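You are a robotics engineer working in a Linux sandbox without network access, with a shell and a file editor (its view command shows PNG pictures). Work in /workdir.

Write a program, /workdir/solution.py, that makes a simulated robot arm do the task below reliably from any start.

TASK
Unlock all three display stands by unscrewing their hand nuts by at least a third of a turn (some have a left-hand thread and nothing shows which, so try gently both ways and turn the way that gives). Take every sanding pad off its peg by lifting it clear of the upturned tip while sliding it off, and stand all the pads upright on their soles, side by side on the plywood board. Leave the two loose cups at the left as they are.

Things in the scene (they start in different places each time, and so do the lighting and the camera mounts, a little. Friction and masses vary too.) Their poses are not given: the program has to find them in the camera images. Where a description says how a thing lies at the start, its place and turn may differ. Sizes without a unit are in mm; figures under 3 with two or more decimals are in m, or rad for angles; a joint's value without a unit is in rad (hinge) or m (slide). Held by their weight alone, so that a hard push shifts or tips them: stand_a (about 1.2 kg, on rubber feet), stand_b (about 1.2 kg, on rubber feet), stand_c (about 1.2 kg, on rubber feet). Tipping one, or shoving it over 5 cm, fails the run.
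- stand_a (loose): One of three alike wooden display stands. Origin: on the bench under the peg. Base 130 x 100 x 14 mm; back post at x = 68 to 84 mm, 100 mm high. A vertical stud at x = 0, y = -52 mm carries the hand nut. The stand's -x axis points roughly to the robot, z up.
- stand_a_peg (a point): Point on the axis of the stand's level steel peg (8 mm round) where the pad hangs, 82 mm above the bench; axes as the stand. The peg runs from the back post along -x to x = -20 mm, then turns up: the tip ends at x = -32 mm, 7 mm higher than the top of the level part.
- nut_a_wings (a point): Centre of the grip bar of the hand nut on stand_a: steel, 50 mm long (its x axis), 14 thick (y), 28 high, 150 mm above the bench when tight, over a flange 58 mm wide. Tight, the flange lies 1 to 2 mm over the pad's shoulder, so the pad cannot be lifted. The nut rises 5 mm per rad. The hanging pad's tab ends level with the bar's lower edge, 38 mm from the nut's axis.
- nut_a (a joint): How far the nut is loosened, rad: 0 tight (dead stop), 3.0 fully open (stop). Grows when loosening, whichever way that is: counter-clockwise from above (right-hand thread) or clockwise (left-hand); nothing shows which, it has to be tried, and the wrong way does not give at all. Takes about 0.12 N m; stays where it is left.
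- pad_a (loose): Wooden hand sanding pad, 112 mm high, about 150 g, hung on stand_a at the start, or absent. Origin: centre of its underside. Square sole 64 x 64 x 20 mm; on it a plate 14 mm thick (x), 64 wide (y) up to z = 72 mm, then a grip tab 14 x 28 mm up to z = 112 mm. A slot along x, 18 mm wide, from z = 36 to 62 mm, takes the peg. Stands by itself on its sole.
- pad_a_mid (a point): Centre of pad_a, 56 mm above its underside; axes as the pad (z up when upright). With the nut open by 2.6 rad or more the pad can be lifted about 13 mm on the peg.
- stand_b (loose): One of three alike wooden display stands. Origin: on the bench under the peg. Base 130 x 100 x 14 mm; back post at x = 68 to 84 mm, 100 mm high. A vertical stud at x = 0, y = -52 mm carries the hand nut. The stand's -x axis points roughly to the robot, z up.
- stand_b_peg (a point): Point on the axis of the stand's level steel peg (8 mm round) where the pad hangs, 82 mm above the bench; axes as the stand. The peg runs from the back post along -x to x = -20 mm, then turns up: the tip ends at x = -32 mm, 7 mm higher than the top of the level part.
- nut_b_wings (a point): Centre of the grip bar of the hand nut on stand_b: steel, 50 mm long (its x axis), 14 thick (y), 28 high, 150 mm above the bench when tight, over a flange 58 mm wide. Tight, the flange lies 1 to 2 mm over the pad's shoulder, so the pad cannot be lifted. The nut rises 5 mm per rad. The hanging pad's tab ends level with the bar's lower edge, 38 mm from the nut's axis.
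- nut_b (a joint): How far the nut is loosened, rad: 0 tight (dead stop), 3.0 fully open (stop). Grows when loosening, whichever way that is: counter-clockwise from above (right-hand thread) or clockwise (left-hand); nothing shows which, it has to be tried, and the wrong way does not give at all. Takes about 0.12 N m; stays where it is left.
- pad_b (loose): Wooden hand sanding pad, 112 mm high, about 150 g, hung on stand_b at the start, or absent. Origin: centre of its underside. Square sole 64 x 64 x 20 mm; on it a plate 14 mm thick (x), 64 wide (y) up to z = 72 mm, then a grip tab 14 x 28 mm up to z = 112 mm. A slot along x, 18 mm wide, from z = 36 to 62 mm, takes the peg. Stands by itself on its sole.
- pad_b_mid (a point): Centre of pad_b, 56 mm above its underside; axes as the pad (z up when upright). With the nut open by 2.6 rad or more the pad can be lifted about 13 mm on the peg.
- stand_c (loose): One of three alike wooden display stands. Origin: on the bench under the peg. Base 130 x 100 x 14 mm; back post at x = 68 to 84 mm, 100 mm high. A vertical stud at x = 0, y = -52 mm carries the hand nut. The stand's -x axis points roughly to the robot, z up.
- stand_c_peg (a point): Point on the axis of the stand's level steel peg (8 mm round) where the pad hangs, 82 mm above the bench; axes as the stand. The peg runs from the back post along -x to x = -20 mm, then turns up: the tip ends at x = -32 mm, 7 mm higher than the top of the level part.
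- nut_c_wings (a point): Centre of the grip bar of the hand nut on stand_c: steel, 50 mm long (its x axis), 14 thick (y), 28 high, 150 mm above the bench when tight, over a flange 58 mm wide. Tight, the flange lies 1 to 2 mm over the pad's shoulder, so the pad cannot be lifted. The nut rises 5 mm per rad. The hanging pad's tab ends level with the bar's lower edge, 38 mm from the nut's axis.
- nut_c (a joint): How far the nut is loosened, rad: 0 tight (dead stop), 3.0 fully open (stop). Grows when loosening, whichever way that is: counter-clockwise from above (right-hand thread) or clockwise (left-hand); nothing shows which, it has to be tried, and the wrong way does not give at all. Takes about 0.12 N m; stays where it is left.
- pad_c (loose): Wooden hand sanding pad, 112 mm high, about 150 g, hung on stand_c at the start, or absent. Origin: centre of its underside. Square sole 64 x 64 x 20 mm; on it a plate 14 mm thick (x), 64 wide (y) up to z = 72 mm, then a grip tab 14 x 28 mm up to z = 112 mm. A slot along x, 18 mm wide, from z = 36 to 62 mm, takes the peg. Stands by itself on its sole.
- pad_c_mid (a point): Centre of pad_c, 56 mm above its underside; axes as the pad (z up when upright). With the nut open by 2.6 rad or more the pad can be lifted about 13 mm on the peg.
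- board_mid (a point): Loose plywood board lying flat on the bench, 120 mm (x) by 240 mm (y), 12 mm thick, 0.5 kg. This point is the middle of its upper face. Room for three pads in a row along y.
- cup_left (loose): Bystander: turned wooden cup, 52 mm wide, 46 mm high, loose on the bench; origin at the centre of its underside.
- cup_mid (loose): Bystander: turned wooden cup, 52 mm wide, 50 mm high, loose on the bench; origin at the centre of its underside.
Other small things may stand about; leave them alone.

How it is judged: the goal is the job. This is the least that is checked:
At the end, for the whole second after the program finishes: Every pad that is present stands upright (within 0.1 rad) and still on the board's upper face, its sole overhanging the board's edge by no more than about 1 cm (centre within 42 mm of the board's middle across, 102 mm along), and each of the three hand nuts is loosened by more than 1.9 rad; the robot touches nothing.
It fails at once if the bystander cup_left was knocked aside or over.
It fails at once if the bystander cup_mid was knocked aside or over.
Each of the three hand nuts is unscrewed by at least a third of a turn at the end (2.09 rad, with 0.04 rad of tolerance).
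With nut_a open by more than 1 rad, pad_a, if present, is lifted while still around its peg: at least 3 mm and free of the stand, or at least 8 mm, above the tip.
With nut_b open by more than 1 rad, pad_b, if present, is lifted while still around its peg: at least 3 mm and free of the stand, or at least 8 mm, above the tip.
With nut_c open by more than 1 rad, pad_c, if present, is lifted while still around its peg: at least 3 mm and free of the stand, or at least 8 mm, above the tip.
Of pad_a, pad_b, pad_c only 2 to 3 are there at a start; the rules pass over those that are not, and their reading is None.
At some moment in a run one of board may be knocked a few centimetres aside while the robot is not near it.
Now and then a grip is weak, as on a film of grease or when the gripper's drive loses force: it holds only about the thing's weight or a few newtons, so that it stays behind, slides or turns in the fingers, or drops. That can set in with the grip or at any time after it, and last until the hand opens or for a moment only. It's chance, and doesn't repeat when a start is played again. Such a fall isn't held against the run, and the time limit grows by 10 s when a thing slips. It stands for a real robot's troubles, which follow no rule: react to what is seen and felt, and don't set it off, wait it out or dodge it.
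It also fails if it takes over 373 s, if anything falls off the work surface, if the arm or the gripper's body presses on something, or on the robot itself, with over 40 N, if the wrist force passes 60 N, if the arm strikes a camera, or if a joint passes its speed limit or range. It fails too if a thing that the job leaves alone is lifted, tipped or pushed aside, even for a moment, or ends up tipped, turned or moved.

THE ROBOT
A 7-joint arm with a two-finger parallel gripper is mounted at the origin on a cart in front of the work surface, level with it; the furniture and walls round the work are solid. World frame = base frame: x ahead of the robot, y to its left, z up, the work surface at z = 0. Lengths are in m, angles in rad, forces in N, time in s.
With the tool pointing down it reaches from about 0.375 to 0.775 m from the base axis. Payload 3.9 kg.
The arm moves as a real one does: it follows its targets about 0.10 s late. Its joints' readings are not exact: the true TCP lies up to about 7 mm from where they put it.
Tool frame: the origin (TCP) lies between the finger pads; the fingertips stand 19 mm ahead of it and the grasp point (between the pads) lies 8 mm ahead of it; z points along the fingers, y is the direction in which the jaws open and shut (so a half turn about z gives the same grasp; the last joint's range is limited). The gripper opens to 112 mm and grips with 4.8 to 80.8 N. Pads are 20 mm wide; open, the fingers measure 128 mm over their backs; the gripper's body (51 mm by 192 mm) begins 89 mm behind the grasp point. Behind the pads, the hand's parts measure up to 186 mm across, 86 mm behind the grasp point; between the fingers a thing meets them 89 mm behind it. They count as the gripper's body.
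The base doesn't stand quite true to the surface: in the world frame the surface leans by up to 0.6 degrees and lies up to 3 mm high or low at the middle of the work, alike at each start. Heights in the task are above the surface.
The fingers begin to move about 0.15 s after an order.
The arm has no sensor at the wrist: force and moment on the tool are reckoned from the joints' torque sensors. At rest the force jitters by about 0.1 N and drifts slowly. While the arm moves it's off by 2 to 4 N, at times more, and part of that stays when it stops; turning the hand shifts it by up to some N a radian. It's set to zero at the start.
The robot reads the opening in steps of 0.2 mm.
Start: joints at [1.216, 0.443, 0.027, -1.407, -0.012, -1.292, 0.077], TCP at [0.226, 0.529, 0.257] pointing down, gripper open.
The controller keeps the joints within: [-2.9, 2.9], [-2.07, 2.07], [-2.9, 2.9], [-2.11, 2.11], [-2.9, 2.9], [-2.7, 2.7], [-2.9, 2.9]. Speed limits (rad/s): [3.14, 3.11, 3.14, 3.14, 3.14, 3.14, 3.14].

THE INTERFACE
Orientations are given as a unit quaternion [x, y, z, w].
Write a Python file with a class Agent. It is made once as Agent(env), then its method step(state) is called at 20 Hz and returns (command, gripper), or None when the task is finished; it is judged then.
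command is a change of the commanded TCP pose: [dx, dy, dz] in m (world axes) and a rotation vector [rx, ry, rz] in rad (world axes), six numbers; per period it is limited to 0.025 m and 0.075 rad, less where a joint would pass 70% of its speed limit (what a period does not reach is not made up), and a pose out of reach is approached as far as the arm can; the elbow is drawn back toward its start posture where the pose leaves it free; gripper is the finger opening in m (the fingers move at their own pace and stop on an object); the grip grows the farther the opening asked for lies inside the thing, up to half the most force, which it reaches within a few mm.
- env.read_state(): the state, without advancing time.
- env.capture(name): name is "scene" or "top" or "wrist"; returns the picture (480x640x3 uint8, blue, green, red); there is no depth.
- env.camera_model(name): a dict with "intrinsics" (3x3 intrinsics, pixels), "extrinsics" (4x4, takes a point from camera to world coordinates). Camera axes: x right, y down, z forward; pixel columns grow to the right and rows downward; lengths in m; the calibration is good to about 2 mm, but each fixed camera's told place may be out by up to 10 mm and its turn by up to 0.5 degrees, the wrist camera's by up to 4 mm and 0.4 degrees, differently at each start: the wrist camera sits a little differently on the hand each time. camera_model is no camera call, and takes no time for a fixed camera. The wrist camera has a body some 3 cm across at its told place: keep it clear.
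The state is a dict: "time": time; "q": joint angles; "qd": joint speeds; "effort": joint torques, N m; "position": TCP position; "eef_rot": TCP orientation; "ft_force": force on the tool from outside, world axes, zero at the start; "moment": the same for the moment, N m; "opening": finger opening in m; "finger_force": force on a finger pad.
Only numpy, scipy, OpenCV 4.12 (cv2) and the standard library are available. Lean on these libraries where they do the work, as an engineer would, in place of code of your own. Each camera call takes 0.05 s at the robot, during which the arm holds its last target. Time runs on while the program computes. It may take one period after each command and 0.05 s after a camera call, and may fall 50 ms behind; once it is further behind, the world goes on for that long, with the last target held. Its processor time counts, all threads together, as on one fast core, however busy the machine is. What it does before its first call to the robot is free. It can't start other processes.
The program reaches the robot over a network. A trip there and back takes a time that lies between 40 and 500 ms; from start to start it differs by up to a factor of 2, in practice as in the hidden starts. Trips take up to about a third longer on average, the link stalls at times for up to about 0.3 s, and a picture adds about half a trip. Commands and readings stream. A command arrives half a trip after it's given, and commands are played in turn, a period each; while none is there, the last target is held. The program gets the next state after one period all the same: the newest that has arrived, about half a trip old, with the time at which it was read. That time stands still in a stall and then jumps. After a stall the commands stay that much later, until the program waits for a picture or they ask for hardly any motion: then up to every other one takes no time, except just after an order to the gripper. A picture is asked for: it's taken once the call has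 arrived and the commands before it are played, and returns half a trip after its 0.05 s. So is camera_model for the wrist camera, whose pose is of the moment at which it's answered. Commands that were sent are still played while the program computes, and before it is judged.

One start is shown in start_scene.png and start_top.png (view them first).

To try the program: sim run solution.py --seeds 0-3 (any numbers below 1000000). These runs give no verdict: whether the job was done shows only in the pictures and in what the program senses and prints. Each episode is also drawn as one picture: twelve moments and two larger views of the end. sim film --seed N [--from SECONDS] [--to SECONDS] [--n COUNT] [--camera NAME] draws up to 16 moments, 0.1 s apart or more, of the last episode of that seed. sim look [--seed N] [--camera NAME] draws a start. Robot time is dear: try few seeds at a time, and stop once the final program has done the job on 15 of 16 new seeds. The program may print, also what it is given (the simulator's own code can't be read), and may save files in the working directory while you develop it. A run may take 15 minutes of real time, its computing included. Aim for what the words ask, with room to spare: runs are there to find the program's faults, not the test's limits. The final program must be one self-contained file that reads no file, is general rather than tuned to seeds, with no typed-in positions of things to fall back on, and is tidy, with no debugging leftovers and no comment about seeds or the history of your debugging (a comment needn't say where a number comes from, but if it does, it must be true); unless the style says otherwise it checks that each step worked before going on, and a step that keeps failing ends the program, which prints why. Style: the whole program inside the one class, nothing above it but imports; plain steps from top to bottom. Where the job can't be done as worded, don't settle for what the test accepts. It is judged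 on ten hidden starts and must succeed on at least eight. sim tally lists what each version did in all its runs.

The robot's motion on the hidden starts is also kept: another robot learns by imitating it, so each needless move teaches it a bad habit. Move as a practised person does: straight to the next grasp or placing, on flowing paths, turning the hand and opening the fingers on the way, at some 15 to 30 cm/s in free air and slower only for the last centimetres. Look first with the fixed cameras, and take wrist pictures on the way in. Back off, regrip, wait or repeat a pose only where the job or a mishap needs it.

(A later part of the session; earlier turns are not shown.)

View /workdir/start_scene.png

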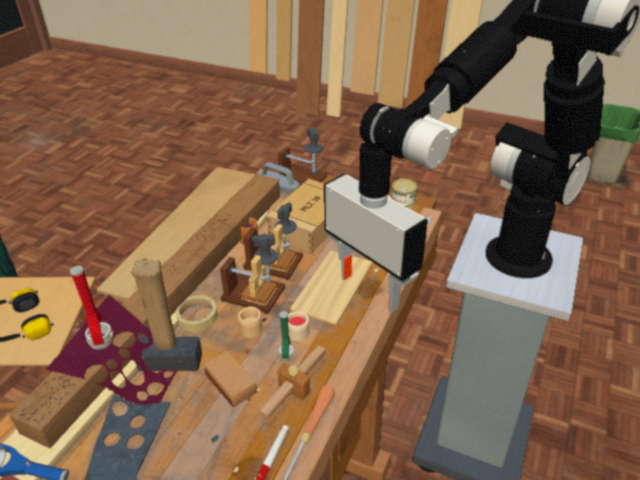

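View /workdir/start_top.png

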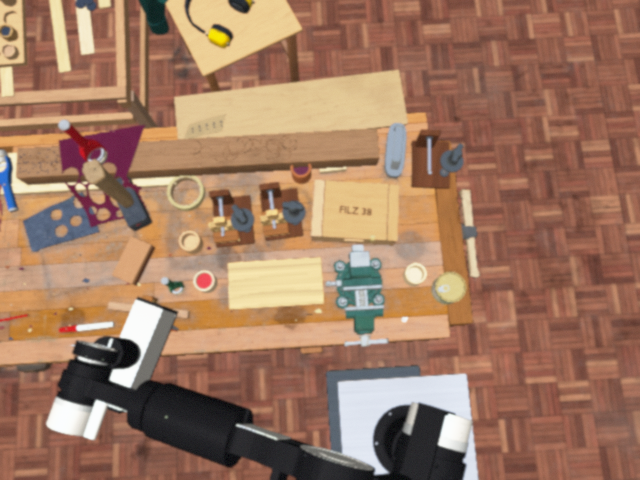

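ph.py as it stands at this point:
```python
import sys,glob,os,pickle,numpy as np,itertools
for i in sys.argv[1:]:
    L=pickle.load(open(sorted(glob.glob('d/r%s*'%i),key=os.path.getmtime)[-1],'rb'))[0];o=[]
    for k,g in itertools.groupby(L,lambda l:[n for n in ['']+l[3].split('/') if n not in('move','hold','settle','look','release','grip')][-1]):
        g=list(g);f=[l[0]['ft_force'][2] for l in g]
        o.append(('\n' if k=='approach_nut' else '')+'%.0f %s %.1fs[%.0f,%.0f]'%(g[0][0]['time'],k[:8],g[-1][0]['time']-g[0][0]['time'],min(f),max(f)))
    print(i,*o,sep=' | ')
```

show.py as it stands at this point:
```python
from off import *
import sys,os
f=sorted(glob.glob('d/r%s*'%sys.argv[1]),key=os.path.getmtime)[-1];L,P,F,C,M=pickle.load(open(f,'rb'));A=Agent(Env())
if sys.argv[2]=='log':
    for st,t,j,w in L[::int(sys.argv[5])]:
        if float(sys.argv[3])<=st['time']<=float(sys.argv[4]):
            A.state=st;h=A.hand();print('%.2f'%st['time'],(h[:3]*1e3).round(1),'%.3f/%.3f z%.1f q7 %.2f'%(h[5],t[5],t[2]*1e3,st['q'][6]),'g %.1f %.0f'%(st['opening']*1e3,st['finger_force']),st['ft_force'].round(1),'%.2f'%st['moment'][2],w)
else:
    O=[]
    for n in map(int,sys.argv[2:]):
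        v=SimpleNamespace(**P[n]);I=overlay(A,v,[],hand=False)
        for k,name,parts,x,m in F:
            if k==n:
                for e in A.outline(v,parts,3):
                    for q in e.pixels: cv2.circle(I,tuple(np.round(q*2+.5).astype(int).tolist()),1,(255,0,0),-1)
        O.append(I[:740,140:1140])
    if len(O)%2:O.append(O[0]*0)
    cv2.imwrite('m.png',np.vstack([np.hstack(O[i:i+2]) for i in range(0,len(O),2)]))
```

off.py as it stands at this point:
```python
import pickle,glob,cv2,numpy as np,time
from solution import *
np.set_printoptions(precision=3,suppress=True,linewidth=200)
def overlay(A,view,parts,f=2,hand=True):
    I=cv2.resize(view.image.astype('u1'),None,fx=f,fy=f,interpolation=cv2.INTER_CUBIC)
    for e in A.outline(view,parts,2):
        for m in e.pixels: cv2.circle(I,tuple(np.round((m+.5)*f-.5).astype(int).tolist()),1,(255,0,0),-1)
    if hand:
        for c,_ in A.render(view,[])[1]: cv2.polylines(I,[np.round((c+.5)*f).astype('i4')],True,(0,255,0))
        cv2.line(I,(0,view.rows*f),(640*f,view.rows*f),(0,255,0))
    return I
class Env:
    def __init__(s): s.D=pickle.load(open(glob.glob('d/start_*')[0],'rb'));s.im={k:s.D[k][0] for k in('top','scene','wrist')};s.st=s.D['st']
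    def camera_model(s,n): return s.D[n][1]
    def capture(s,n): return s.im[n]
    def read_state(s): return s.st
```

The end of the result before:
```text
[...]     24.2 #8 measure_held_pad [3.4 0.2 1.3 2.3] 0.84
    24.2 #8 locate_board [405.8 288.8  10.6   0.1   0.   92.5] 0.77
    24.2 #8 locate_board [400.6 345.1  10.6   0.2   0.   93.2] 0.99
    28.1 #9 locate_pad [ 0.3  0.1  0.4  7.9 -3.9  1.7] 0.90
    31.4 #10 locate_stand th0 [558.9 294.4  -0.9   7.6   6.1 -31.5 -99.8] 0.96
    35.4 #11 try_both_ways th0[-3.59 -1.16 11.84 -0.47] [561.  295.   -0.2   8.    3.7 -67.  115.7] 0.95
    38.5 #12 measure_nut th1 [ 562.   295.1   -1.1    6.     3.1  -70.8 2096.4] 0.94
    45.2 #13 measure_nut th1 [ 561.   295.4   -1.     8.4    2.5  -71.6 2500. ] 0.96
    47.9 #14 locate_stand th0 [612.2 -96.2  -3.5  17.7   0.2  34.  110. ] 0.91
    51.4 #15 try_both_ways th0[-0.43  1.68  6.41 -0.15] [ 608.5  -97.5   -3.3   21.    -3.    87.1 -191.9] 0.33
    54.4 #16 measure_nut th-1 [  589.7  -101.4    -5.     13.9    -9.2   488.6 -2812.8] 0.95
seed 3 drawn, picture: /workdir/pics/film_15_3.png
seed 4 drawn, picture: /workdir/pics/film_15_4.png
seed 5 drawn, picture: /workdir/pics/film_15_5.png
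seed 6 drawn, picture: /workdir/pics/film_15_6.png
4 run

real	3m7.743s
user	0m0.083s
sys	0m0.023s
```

```bash
cd /workdir; python3 ph.py 21094 20916; python3 show.py 18372 log 5.8 11 4; echo; python3 show.py 20916 log 5.2 10 3; python3 show.py 18372 2 3; python3 - <<'E'
import cv2,numpy as np
I=cv2.imread('/workdir/m.png');cv2.imwrite('/workdir/m.png',cv2.resize(np.hstack([I[200:,150:750],I[200:,1150:1750]]),None,fx=1.65,fy=1.65))
E
sim film --seed 6 --from 47.5 --to 55.8 --n 12 --camera wrist
```

View /workdir/m.png

```text
21094 | 
0 approach 2.8s[-2,-0] | 3 unscrew 1.5s[-2,0] | 5 grip_nut 1.9s[-6,3] | 6 try_both 1.8s[-13,7] | 8 turn_nut 2.6s[-7,4] | 11 unscrew 0.6s[-4,26] | 12 take_off 6.0s[-11,1] | 18 carry 2.2s[-5,-1] | 20 set_down 2.0s[-3,4] | 
22 approach 2.3s[-5,1] | 24 unscrew 1.4s[-2,1] | 26 grip_nut 0.7s[-1,3] | 27 try_both 1.7s[2,9] | 28 turn_nut 2.0s[3,8] | 30 unscrew 4.4s[-3,12] | 35 grip_nut 1.0s[-3,2] | 36 turn_nut 0.9s[3,9] | 37 unscrew 0.7s[-2,5] | 38 take_off 6.6s[-6,1] | 44 carry 2.5s[-5,-1] | 47 set_down 1.5s[-3,32] | 
48 approach 3.3s[-4,1] | 52 unscrew 1.5s[-2,1] | 53 grip_nut 0.8s[-2,3] | 54 try_both 5.2s[-11,26] | 59 turn_nut 1.8s[-0,8] | 61 unscrew 4.4s[-3,7] | 66 grip_nut 1.0s[-2,2] | 67 turn_nut 1.0s[-1,8] | 68 unscrew 0.8s[-2,3] | 69  1.4s[-4,-1]
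20916 | 
0 approach 3.0s[-1,2] | 3 unscrew 1.9s[-0,3] | 5 grip_nut 1.6s[-3,4] | 7 try_both 2.2s[-10,11] | 9 turn_nut 2.8s[-7,5] | 12 unscrew 0.8s[-1,26] | 13 take_off 6.5s[-4,3] | 19 carry 4.0s[-2,0] | 23 set_down 1.1s[-1,12] | 
25 approach 2.3s[-3,2] | 27 unscrew 1.8s[-0,2] | 29 grip_nut 1.0s[0,4] | 30 try_both 1.9s[5,38] | 32 turn_nut 2.4s[23,36] | 34 unscrew 5.7s[-2,25] | 40 grip_nut 1.3s[-0,4] | 41 turn_nut 0.9s[5,12] | 42 unscrew 0.8s[-1,7] | 43 take_off 6.5s[-4,2] | 50 carry 2.5s[-3,1] | 52 set_down 1.0s[-1,15] | 
53 approach 3.1s[-3,1] | 56 unscrew 2.1s[-1,2] | 58 grip_nut 1.0s[0,5] | 60 try_both 2.6s[-4,12] | 62 turn_nut 2.6s[-5,13] | 65 unscrew 0.7s[-1,30] | 66 view_boa 4.0s[-2,1] | 70  0.8s[-0,1]
5.92 [516.3 371.8 157.5] -0.457/-0.457 z159.7 q7 1.09 g 38.0 0 [ 2.9 -1.5  1.1] -0.53 unscrew/grip_nut
6.11 [516.6 372.  159.3] -0.457/-0.457 z159.2 q7 1.09 g 35.3 0 [ 2.9 -2.1  0.1] -0.54 unscrew/grip_nut
6.33 [516.7 372.  160.2] -0.457/-0.457 z158.8 q7 1.10 g 14.8 1 [ 0.9 -3.6  1.7] -0.42 unscrew/grip_nut
6.52 [516.5 371.7 160.2] -0.457/-0.457 z158.3 q7 1.10 g 14.0 14 [ 1.3 -2.9  3.5] -0.50 unscrew/grip_nut
6.70 [516.6 371.7 160.2] -0.457/-0.442 z158.6 q7 1.11 g 14.0 14 [ 0.5 -4.1  6.8] -0.53 unscrew/try_both_ways/move
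6.88 [516.6 371.7 160.2] -0.457/-0.397 z159.4 q7 1.11 g 14.0 14 [-0.2 -4.5  9.1] -0.50 unscrew/try_both_ways/move
7.12 [516.6 371.7 160.2] -0.454/-0.382 z159.7 q7 1.12 g 14.0 14 [-0.6 -4.7  8.8] -0.52 unscrew/try_both_ways/move
7.28 [516.6 371.7 160.2] -0.435/-0.382 z159.7 q7 1.10 g 14.0 15 [-0.7 -5.7  5.8] -0.61 unscrew/try_both_ways/settle/hold
7.53 [517.5 371.9 160.2] -0.390/-0.380 z159.6 q7 1.06 g 14.0 16 [ 3.4 -3.3  1. ] -0.82 unscrew/turn_nut
8.28 [517.2 372.2 160.3] -0.382/-0.247 z159.7 q7 1.06 g 14.0 15 [ 5.6 -3.5 -1.3] -0.67 unscrew/turn_nut
8.49 [517.1 372.2 160.3] -0.382/0.029 z160.9 q7 1.06 g 14.0 15 [ 6.1 -3.4 -1.7] -0.72 unscrew/turn_nut
8.66 [516.8 372.4 160.3] -0.360/0.309 z162.1 q7 1.05 g 14.0 18 [ 5.3 -3.2  1.1] -0.92 unscrew/turn_nut
8.89 [515.5 373.1 160.4] -0.122/0.589 z163.4 q7 0.83 g 14.0 16 [ 4.9 -3.  -3.3] -0.62 unscrew/turn_nut
9.09 [514.8 373.9 160.8] 0.156/0.869 z164.6 q7 0.58 g 14.0 15 [ 4.3 -0.5 -6.8] -0.46 unscrew/turn_nut
9.28 [515.  374.2 161.6] 0.425/1.149 z165.7 q7 0.34 g 14.0 15 [ 3.1 -1.  -8.9] -0.15 unscrew/turn_nut
9.48 [515.5 374.8 162.6] 0.705/1.429 z166.8 q7 0.08 g 14.0 15 [  2.1  -1.2 -10.1] 0.13 unscrew/turn_nut
9.68 [515.1 375.  163.4] 0.969/1.709 z167.9 q7 -0.16 g 14.0 16 [  2.1  -0.4 -10.9] 0.11 unscrew/turn_nut
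9.89 [515.1 375.1 164.5] 1.254/1.989 z168.9 q7 -0.43 g 14.0 18 [ -0.2   0.2 -12.5] -0.02 unscrew/turn_nut
10.09 [514.8 374.9 165.3] 1.534/2.267 z169.9 q7 -0.69 g 14.0 20 [  1.2  -0.3 -13.3] 0.23 unscrew/turn_nut
10.25 [514.8 374.9 166.1] 1.756/2.267 z169.9 q7 -0.90 g 14.0 21 [ -0.9  -1.4 -14.2] 0.08 unscrew/release/hold
10.45 [514.7 374.8 167. ] 2.036/2.267 z169.9 q7 -1.16 g 14.0 22 [ -0.7  -0.4 -14.5] -0.09 unscrew/release/hold
10.68 [514.1 374.8 167.6] 2.262/2.267 z169.9 q7 -1.38 g 14.0 20 [ -2.5  -0.6 -13.9] 0.08 unscrew/release/hold
10.88 [517.2 370.8 170. ] 2.267/2.267 z169.9 q7 -1.40 g 28.6 0 [-0.3 -1.7  0.4] -0.03 unscrew/look/hold

5.22 [515.3 376.8 161.5] 0.486/0.485 z160.9 q7 0.19 g 38.0 0 [1.5 2.1 1.1] 0.03 unscrew/grip_nut
5.38 [515.4 376.8 160.7] 0.486/0.485 z160.6 q7 0.19 g 38.0 0 [0.9 2.5 1.3] -0.00 unscrew/grip_nut
5.53 [515.2 376.7 159.9] 0.485/0.485 z160.2 q7 0.19 g 38.0 0 [1.2 2.1 1.4] 0.01 unscrew/grip_nut
5.67 [515.1 376.6 159.3] 0.485/0.485 z159.9 q7 0.19 g 38.0 0 [0.7 2.4 0.7] -0.04 unscrew/grip_nut
5.83 [515.1 376.6 159.1] 0.485/0.485 z159.5 q7 0.20 g 28.3 0 [0.9 2.3 0.8] -0.01 unscrew/grip_nut
5.97 [515.7 376.  160.1] 0.485/0.485 z159.1 q7 0.20 g 15.0 1 [ 3.1 -0.4 -2.2] -0.00 unscrew/grip_nut
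6.12 [515.9 375.7 160.2] 0.484/0.485 z158.8 q7 0.20 g 14.0 15 [ 2.8 -0.5 -3.1] -0.11 unscrew/grip_nut
6.26 [515.8 375.9 160.3] 0.484/0.485 z158.4 q7 0.20 g 14.0 15 [ 3.3 -1.5 -1.4] -0.10 unscrew/grip_nut
6.37 [515.8 376.  160.3] 0.484/0.485 z158.1 q7 0.20 g 14.0 15 [ 2.8 -2.9  0. ] -0.12 unscrew/grip_nut
6.57 [515.8 375.9 160.2] 0.484/0.485 z157.7 q7 0.21 g 14.0 15 [ 2.4 -3.5  2.3] -0.13 unscrew/grip_nut
6.69 [515.8 375.7 160. ] 0.484/0.485 z157.3 q7 0.21 g 14.0 15 [ 2.8 -4.5  3. ] -0.09 unscrew/grip_nut
6.88 [515.9 375.6 160. ] 0.484/0.488 z157.3 q7 0.21 g 14.0 15 [ 2.6 -4.7  5.4] -0.05 unscrew/try_both_ways/move
6.99 [515.9 375.6 160. ] 0.484/0.511 z158.0 q7 0.21 g 14.0 15 [ 2.3 -5.   6.9] -0.06 unscrew/try_both_ways/move
7.15 [515.9 375.6 159.9] 0.484/0.545 z159.0 q7 0.21 g 14.0 15 [ 1.8 -5.2  9.1] -0.05 unscrew/try_both_ways/move
7.29 [516.  375.6 159.9] 0.484/0.560 z159.5 q7 0.21 g 14.0 15 [ 1.7 -5.3 10.8] -0.02 unscrew/try_both_ways/move
7.45 [516.  375.6 159.9] 0.485/0.560 z159.5 q7 0.21 g 14.0 15 [ 1.4 -5.1  9.7] -0.07 unscrew/try_both_ways/settle/hold
7.63 [515.9 375.7 160. ] 0.512/0.560 z159.5 q7 0.19 g 14.0 21 [ 1.2 -4.7  2.7] -0.47 unscrew/try_both_ways/move
7.78 [516.  377.1 160.1] 0.543/0.545 z159.5 q7 0.16 g 14.0 18 [ 4.1 -1.1 -2.6] -0.33 unscrew/try_both_ways/move
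7.92 [515.9 377.5 160.1] 0.557/0.510 z159.6 q7 0.15 g 14.0 19 [ 4.7  0.4 -1.9] -0.35 unscrew/try_both_ways/move
8.06 [515.8 377.5 160.1] 0.559/0.473 z159.8 q7 0.15 g 14.0 19 [ 5.   1.1 -2.3] -0.34 unscrew/try_both_ways/move
8.23 [515.8 377.5 160.1] 0.560/0.436 z159.9 q7 0.15 g 14.0 18 [ 5.2  1.6 -2.8] -0.34 unscrew/try_both_ways/move
8.38 [515.8 377.5 160.1] 0.543/0.413 z159.9 q7 0.17 g 14.0 15 [ 4.9  0.8 -2.3] -0.11 unscrew/try_both_ways/move
8.52 [515.8 377.2 160.1] 0.511/0.410 z160.0 q7 0.20 g 14.0 14 [ 4.   5.  -2.2] 0.17 unscrew/try_both_ways/settle/hold
8.66 [515.3 376.5 160.4] 0.473/0.410 z160.0 q7 0.23 g 14.0 14 [ 2.4  3.3 -5.8] 0.16 unscrew/try_both_ways/settle/hold
8.83 [514.2 375.7 161.3] 0.431/0.410 z160.0 q7 0.27 g 14.0 14 [  0.5   1.2 -10.4] 0.14 unscrew/try_both_ways/settle/hold
8.97 [514.9 376.2 162.1] 0.414/0.410 z160.0 q7 0.29 g 14.0 14 [ 0.1  1.4 -9.8] 0.09 unscrew/try_both_ways/settle/hold
9.82 [514.7 376.5 161.2] 0.410/0.398 z159.8 q7 0.29 g 14.0 14 [-2.3 -5.4  3.7] 0.04 unscrew/turn_nut
9.93 [514.7 376.6 161.2] 0.410/0.276 z159.8 q7 0.29 g 14.0 14 [-2.3 -5.3  3.6] 0.04 unscrew/turn_nut
picture: /workdir/pics/part_0_6.png
```

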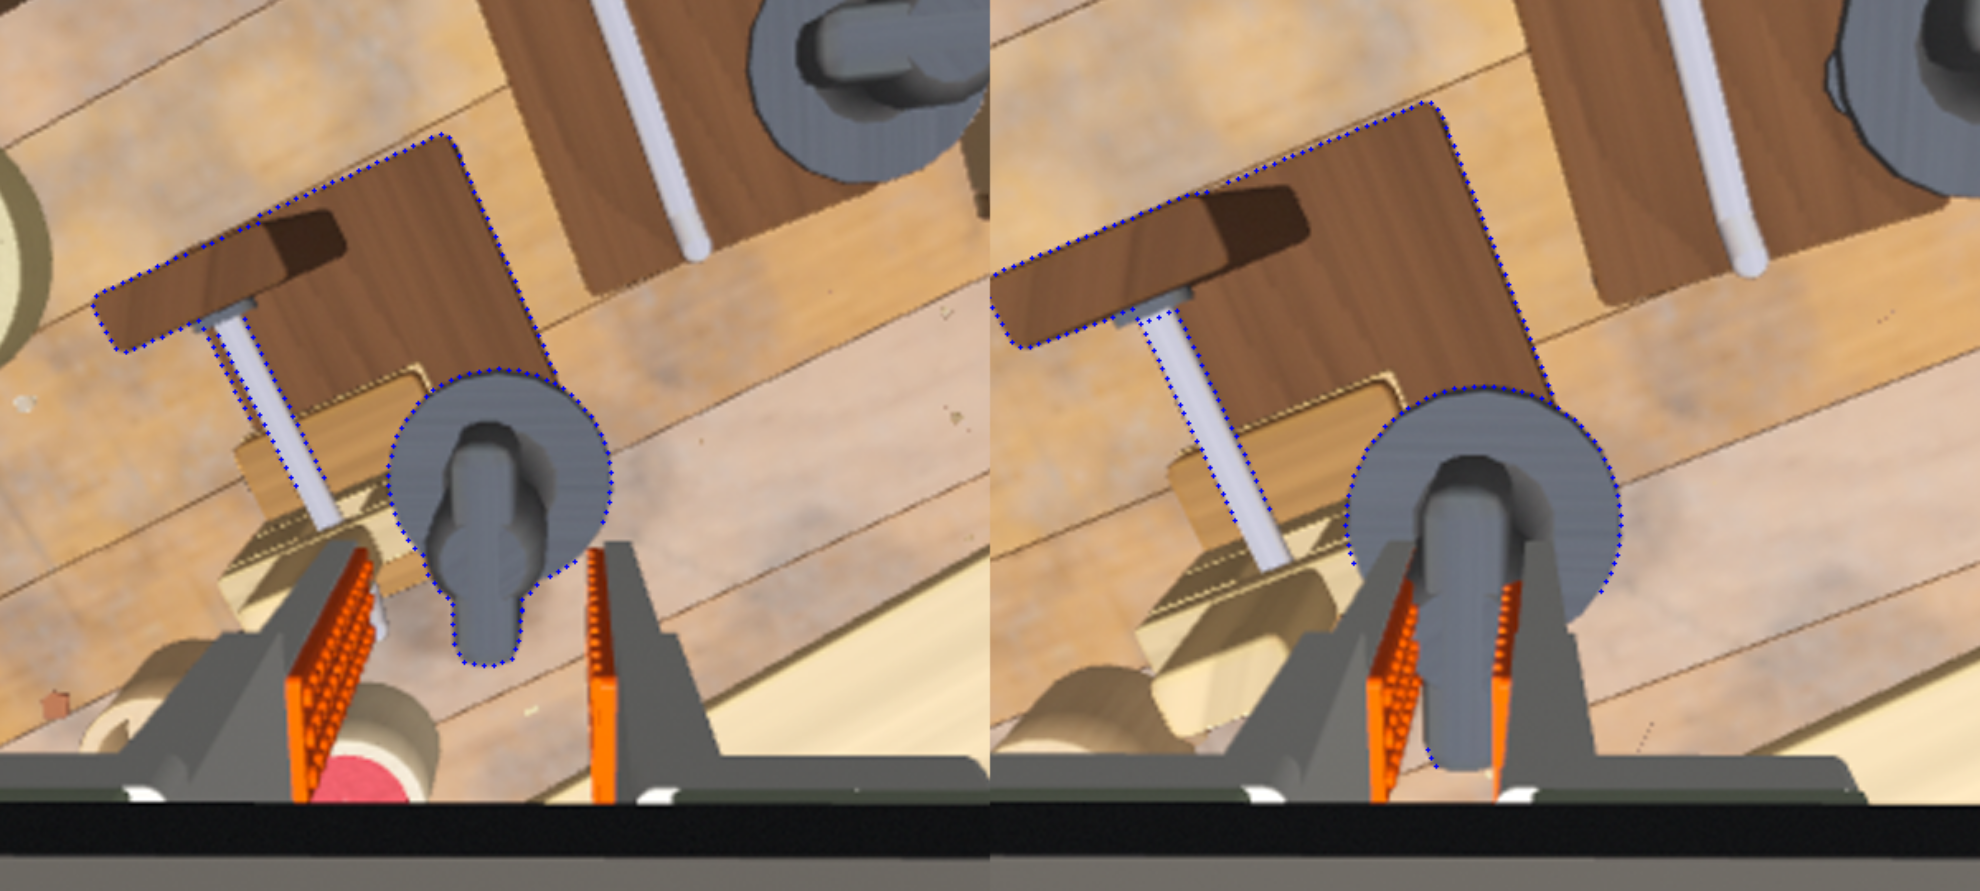

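View /workdir/pics/part_0_6.png

```bash
cd /workdir; cat > t10.py <<'E'
from off import *
import os
A=Agent(Env())
for f in sorted(glob.glob('d/r*'),key=os.path.getmtime)[1:]:
    L,P,F,C,M=pickle.load(open(f,'rb'));print(f)
    for k,(n,name,parts,x,m) in enumerate(F):
        A.state=P[n]['st'];h=A.hand()
        if name.startswith('locate_stand'):
            y0=x[5];w=parts[-1][1][:,:2];u=np.linalg.svd(w-w.mean(0))[2][0];bar=np.arctan2(u[1],u[0]);th=[g[1] for g in F[k:] if g[1].startswith('measure_nut') and 'th0' not in g[1]][:1]
        if name.startswith('try'):
            d=A.nearest(h[5]-bar,0);print('  ',n,th,'hand %.3f stand %.3f  diff %.3f  fit %.3f'%(d,x[5]-y0,d-x[5]+y0,x[6]),name[17:])
E
python3 t10.py
```

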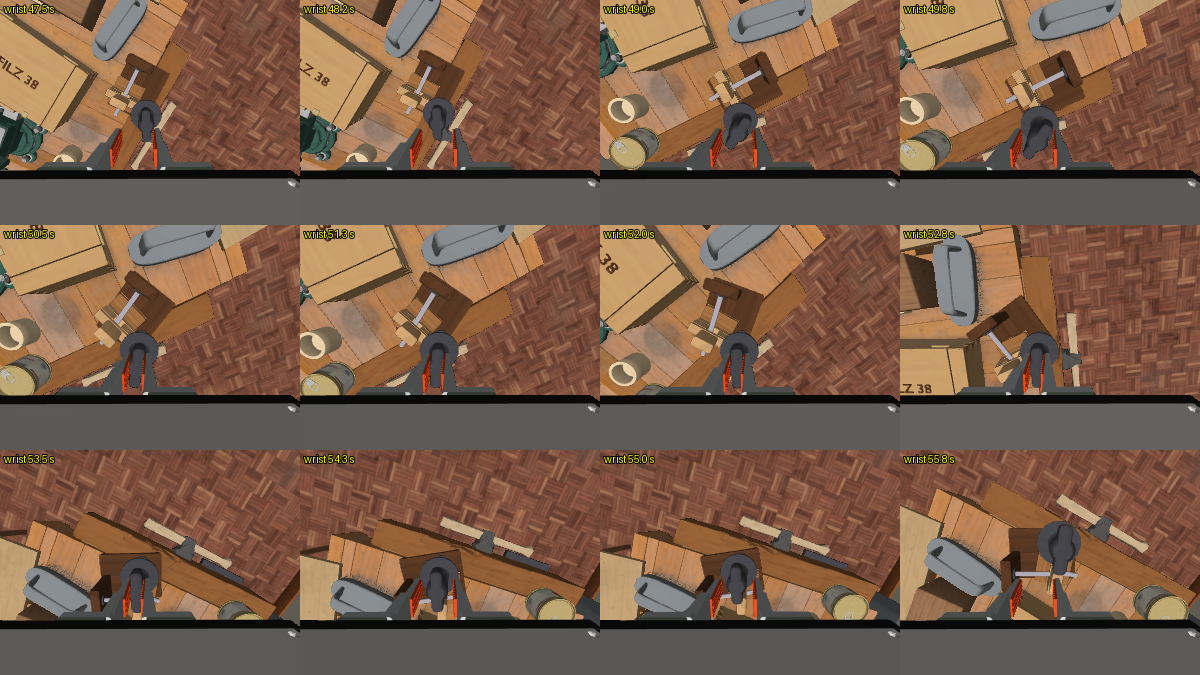

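```text
d/r56218_18721.pkl
   3 ['measure_nut th1'] hand 0.058 stand -0.029  diff 0.087  fit 0.074 [-8.1  -3.69 25.45 -0.32]
   10 ['measure_nut th-1'] hand 0.061 stand 0.046  diff 0.015  fit 0.020 [ 1.36 -1.2  -8.31 -0.25]
   11 ['measure_nut th-1'] hand -0.062 stand 0.038  diff -0.100  fit -0.082 [-2.86 -2.08  1.47  0.15]
   18 ['measure_nut th-1'] hand -0.056 stand -0.005  diff -0.051  fit -0.034 [-0.56  1.2  12.44  0.21]
d/r56218_19347.pkl
   3 [] hand 0.061 stand 0.051  diff 0.010  fit 0.013 [  2.06  -1.75 -10.32  -0.11]
   4 [] hand -0.062 stand 0.033  diff -0.095  fit -0.062 [  0.71   1.52 -12.04   0.1 ]
   5 [] hand -0.103 stand 0.065  diff -0.168  fit -0.141 [-2.43 -2.69 -4.11  0.16]
d/r56218_19346.pkl
   3 [] hand 0.061 stand 0.060  diff 0.001  fit -0.006 [  2.74   0.63 -12.05  -0.15]
   4 [] hand -0.062 stand 0.037  diff -0.098  fit -0.082 [  0.27   1.63 -12.77   0.11]
   5 [] hand -0.100 stand 0.076  diff -0.177  fit -0.170 [-3.47 -3.58 -5.25  0.07]
d/r20644_19541.pkl
   3 ['measure_nut th-1'] hand -0.060 stand 0.010  diff -0.070  fit -0.059 [0.14 0.21 6.81 0.24]
   9 ['measure_nut th-1'] hand -0.059 stand 0.011  diff -0.070  fit -0.049 [-4.21 -3.4  12.24  0.14]
   13 ['measure_nut th1'] hand 0.057 stand -0.013  diff 0.069  fit 0.045 [-6.34  1.1  42.41 -0.33]
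d/r19614_19541.pkl
   3 ['measure_nut th1'] hand 0.055 stand -0.002  diff 0.057  fit 0.031 [-10.85  -3.13  38.18  -0.41]
   13 ['measure_nut th-1'] hand -0.060 stand -0.002  diff -0.057  fit -0.040 [-3.42 -0.42 15.2   0.26]
   19 ['measure_nut th-1'] hand -0.057 stand -0.020  diff -0.037  fit -0.018 [-2.53  5.08 14.8   0.11]
   20 ['measure_nut th-1'] hand -0.101 stand -0.046  diff -0.055  fit -0.032 [1.11 2.57 2.75 0.15]
   22 ['measure_nut th-1'] hand 0.001 stand 0.057  diff -0.056  fit -0.029 [-2.97  1.03 19.4   0.22]
   23 ['measure_nut th-1'] hand 0.116 stand 0.079  diff 0.037  fit 0.019 [-5.13 -2.67 31.84 -0.46]
   24 ['measure_nut th-1'] hand -0.039 stand 0.076  diff -0.115  fit -0.098 [ 0.57 -0.21  7.44  0.18]
d/r18372_19863.pkl
   3 ['measure_nut th1'] hand 0.076 stand 0.040  diff 0.036  fit 0.042 [-0.06 -1.83  0.96 -0.24]
d/r20916_19859.pkl
   3 ['measure_nut th-1'] hand -0.075 stand 0.025  diff -0.100  fit -0.076 [-1.32 -1.16 -9.19  0.11]
   10 ['measure_nut th1'] hand 0.072 stand -0.033  diff 0.105  fit 0.102 [-9.44 -1.54 32.31 -0.38]
   18 ['measure_nut th-1'] hand 0.076 stand 0.055  diff 0.021  fit 0.021 [ 1.8  -1.43 -0.06 -0.3 ]
   19 ['measure_nut th-1'] hand -0.075 stand 0.029  diff -0.104  fit -0.083 [ 1.89  1.75 -5.34  0.11]
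d/r21094_19859.pkl
   3 ['measure_nut th-1'] hand -0.075 stand 0.028  diff -0.104  fit -0.100 [-1.12 -1.69 -7.85  0.04]
   10 ['measure_nut th-1'] hand -0.073 stand 0.031  diff -0.104  fit -0.087 [-3.64 -3.08  7.    0.14]
   18 ['measure_nut th1'] hand -0.070 stand -0.056  diff -0.015  fit 0.012 [-1.43  1.13 10.29  0.24]
   19 ['measure_nut th1'] hand 0.073 stand 0.046  diff 0.027  fit 0.029 [ 0.37 -3.75 27.23 -0.27]
   20 ['measure_nut th1'] hand -0.075 stand -0.070  diff -0.005  fit 0.015 [ 0.03  0.47 -2.19  0.08]
   21 ['measure_nut th1'] hand 0.076 stand -0.046  diff 0.122  fit 0.128 [ 1.19 -2.5   0.4  -0.11]
```

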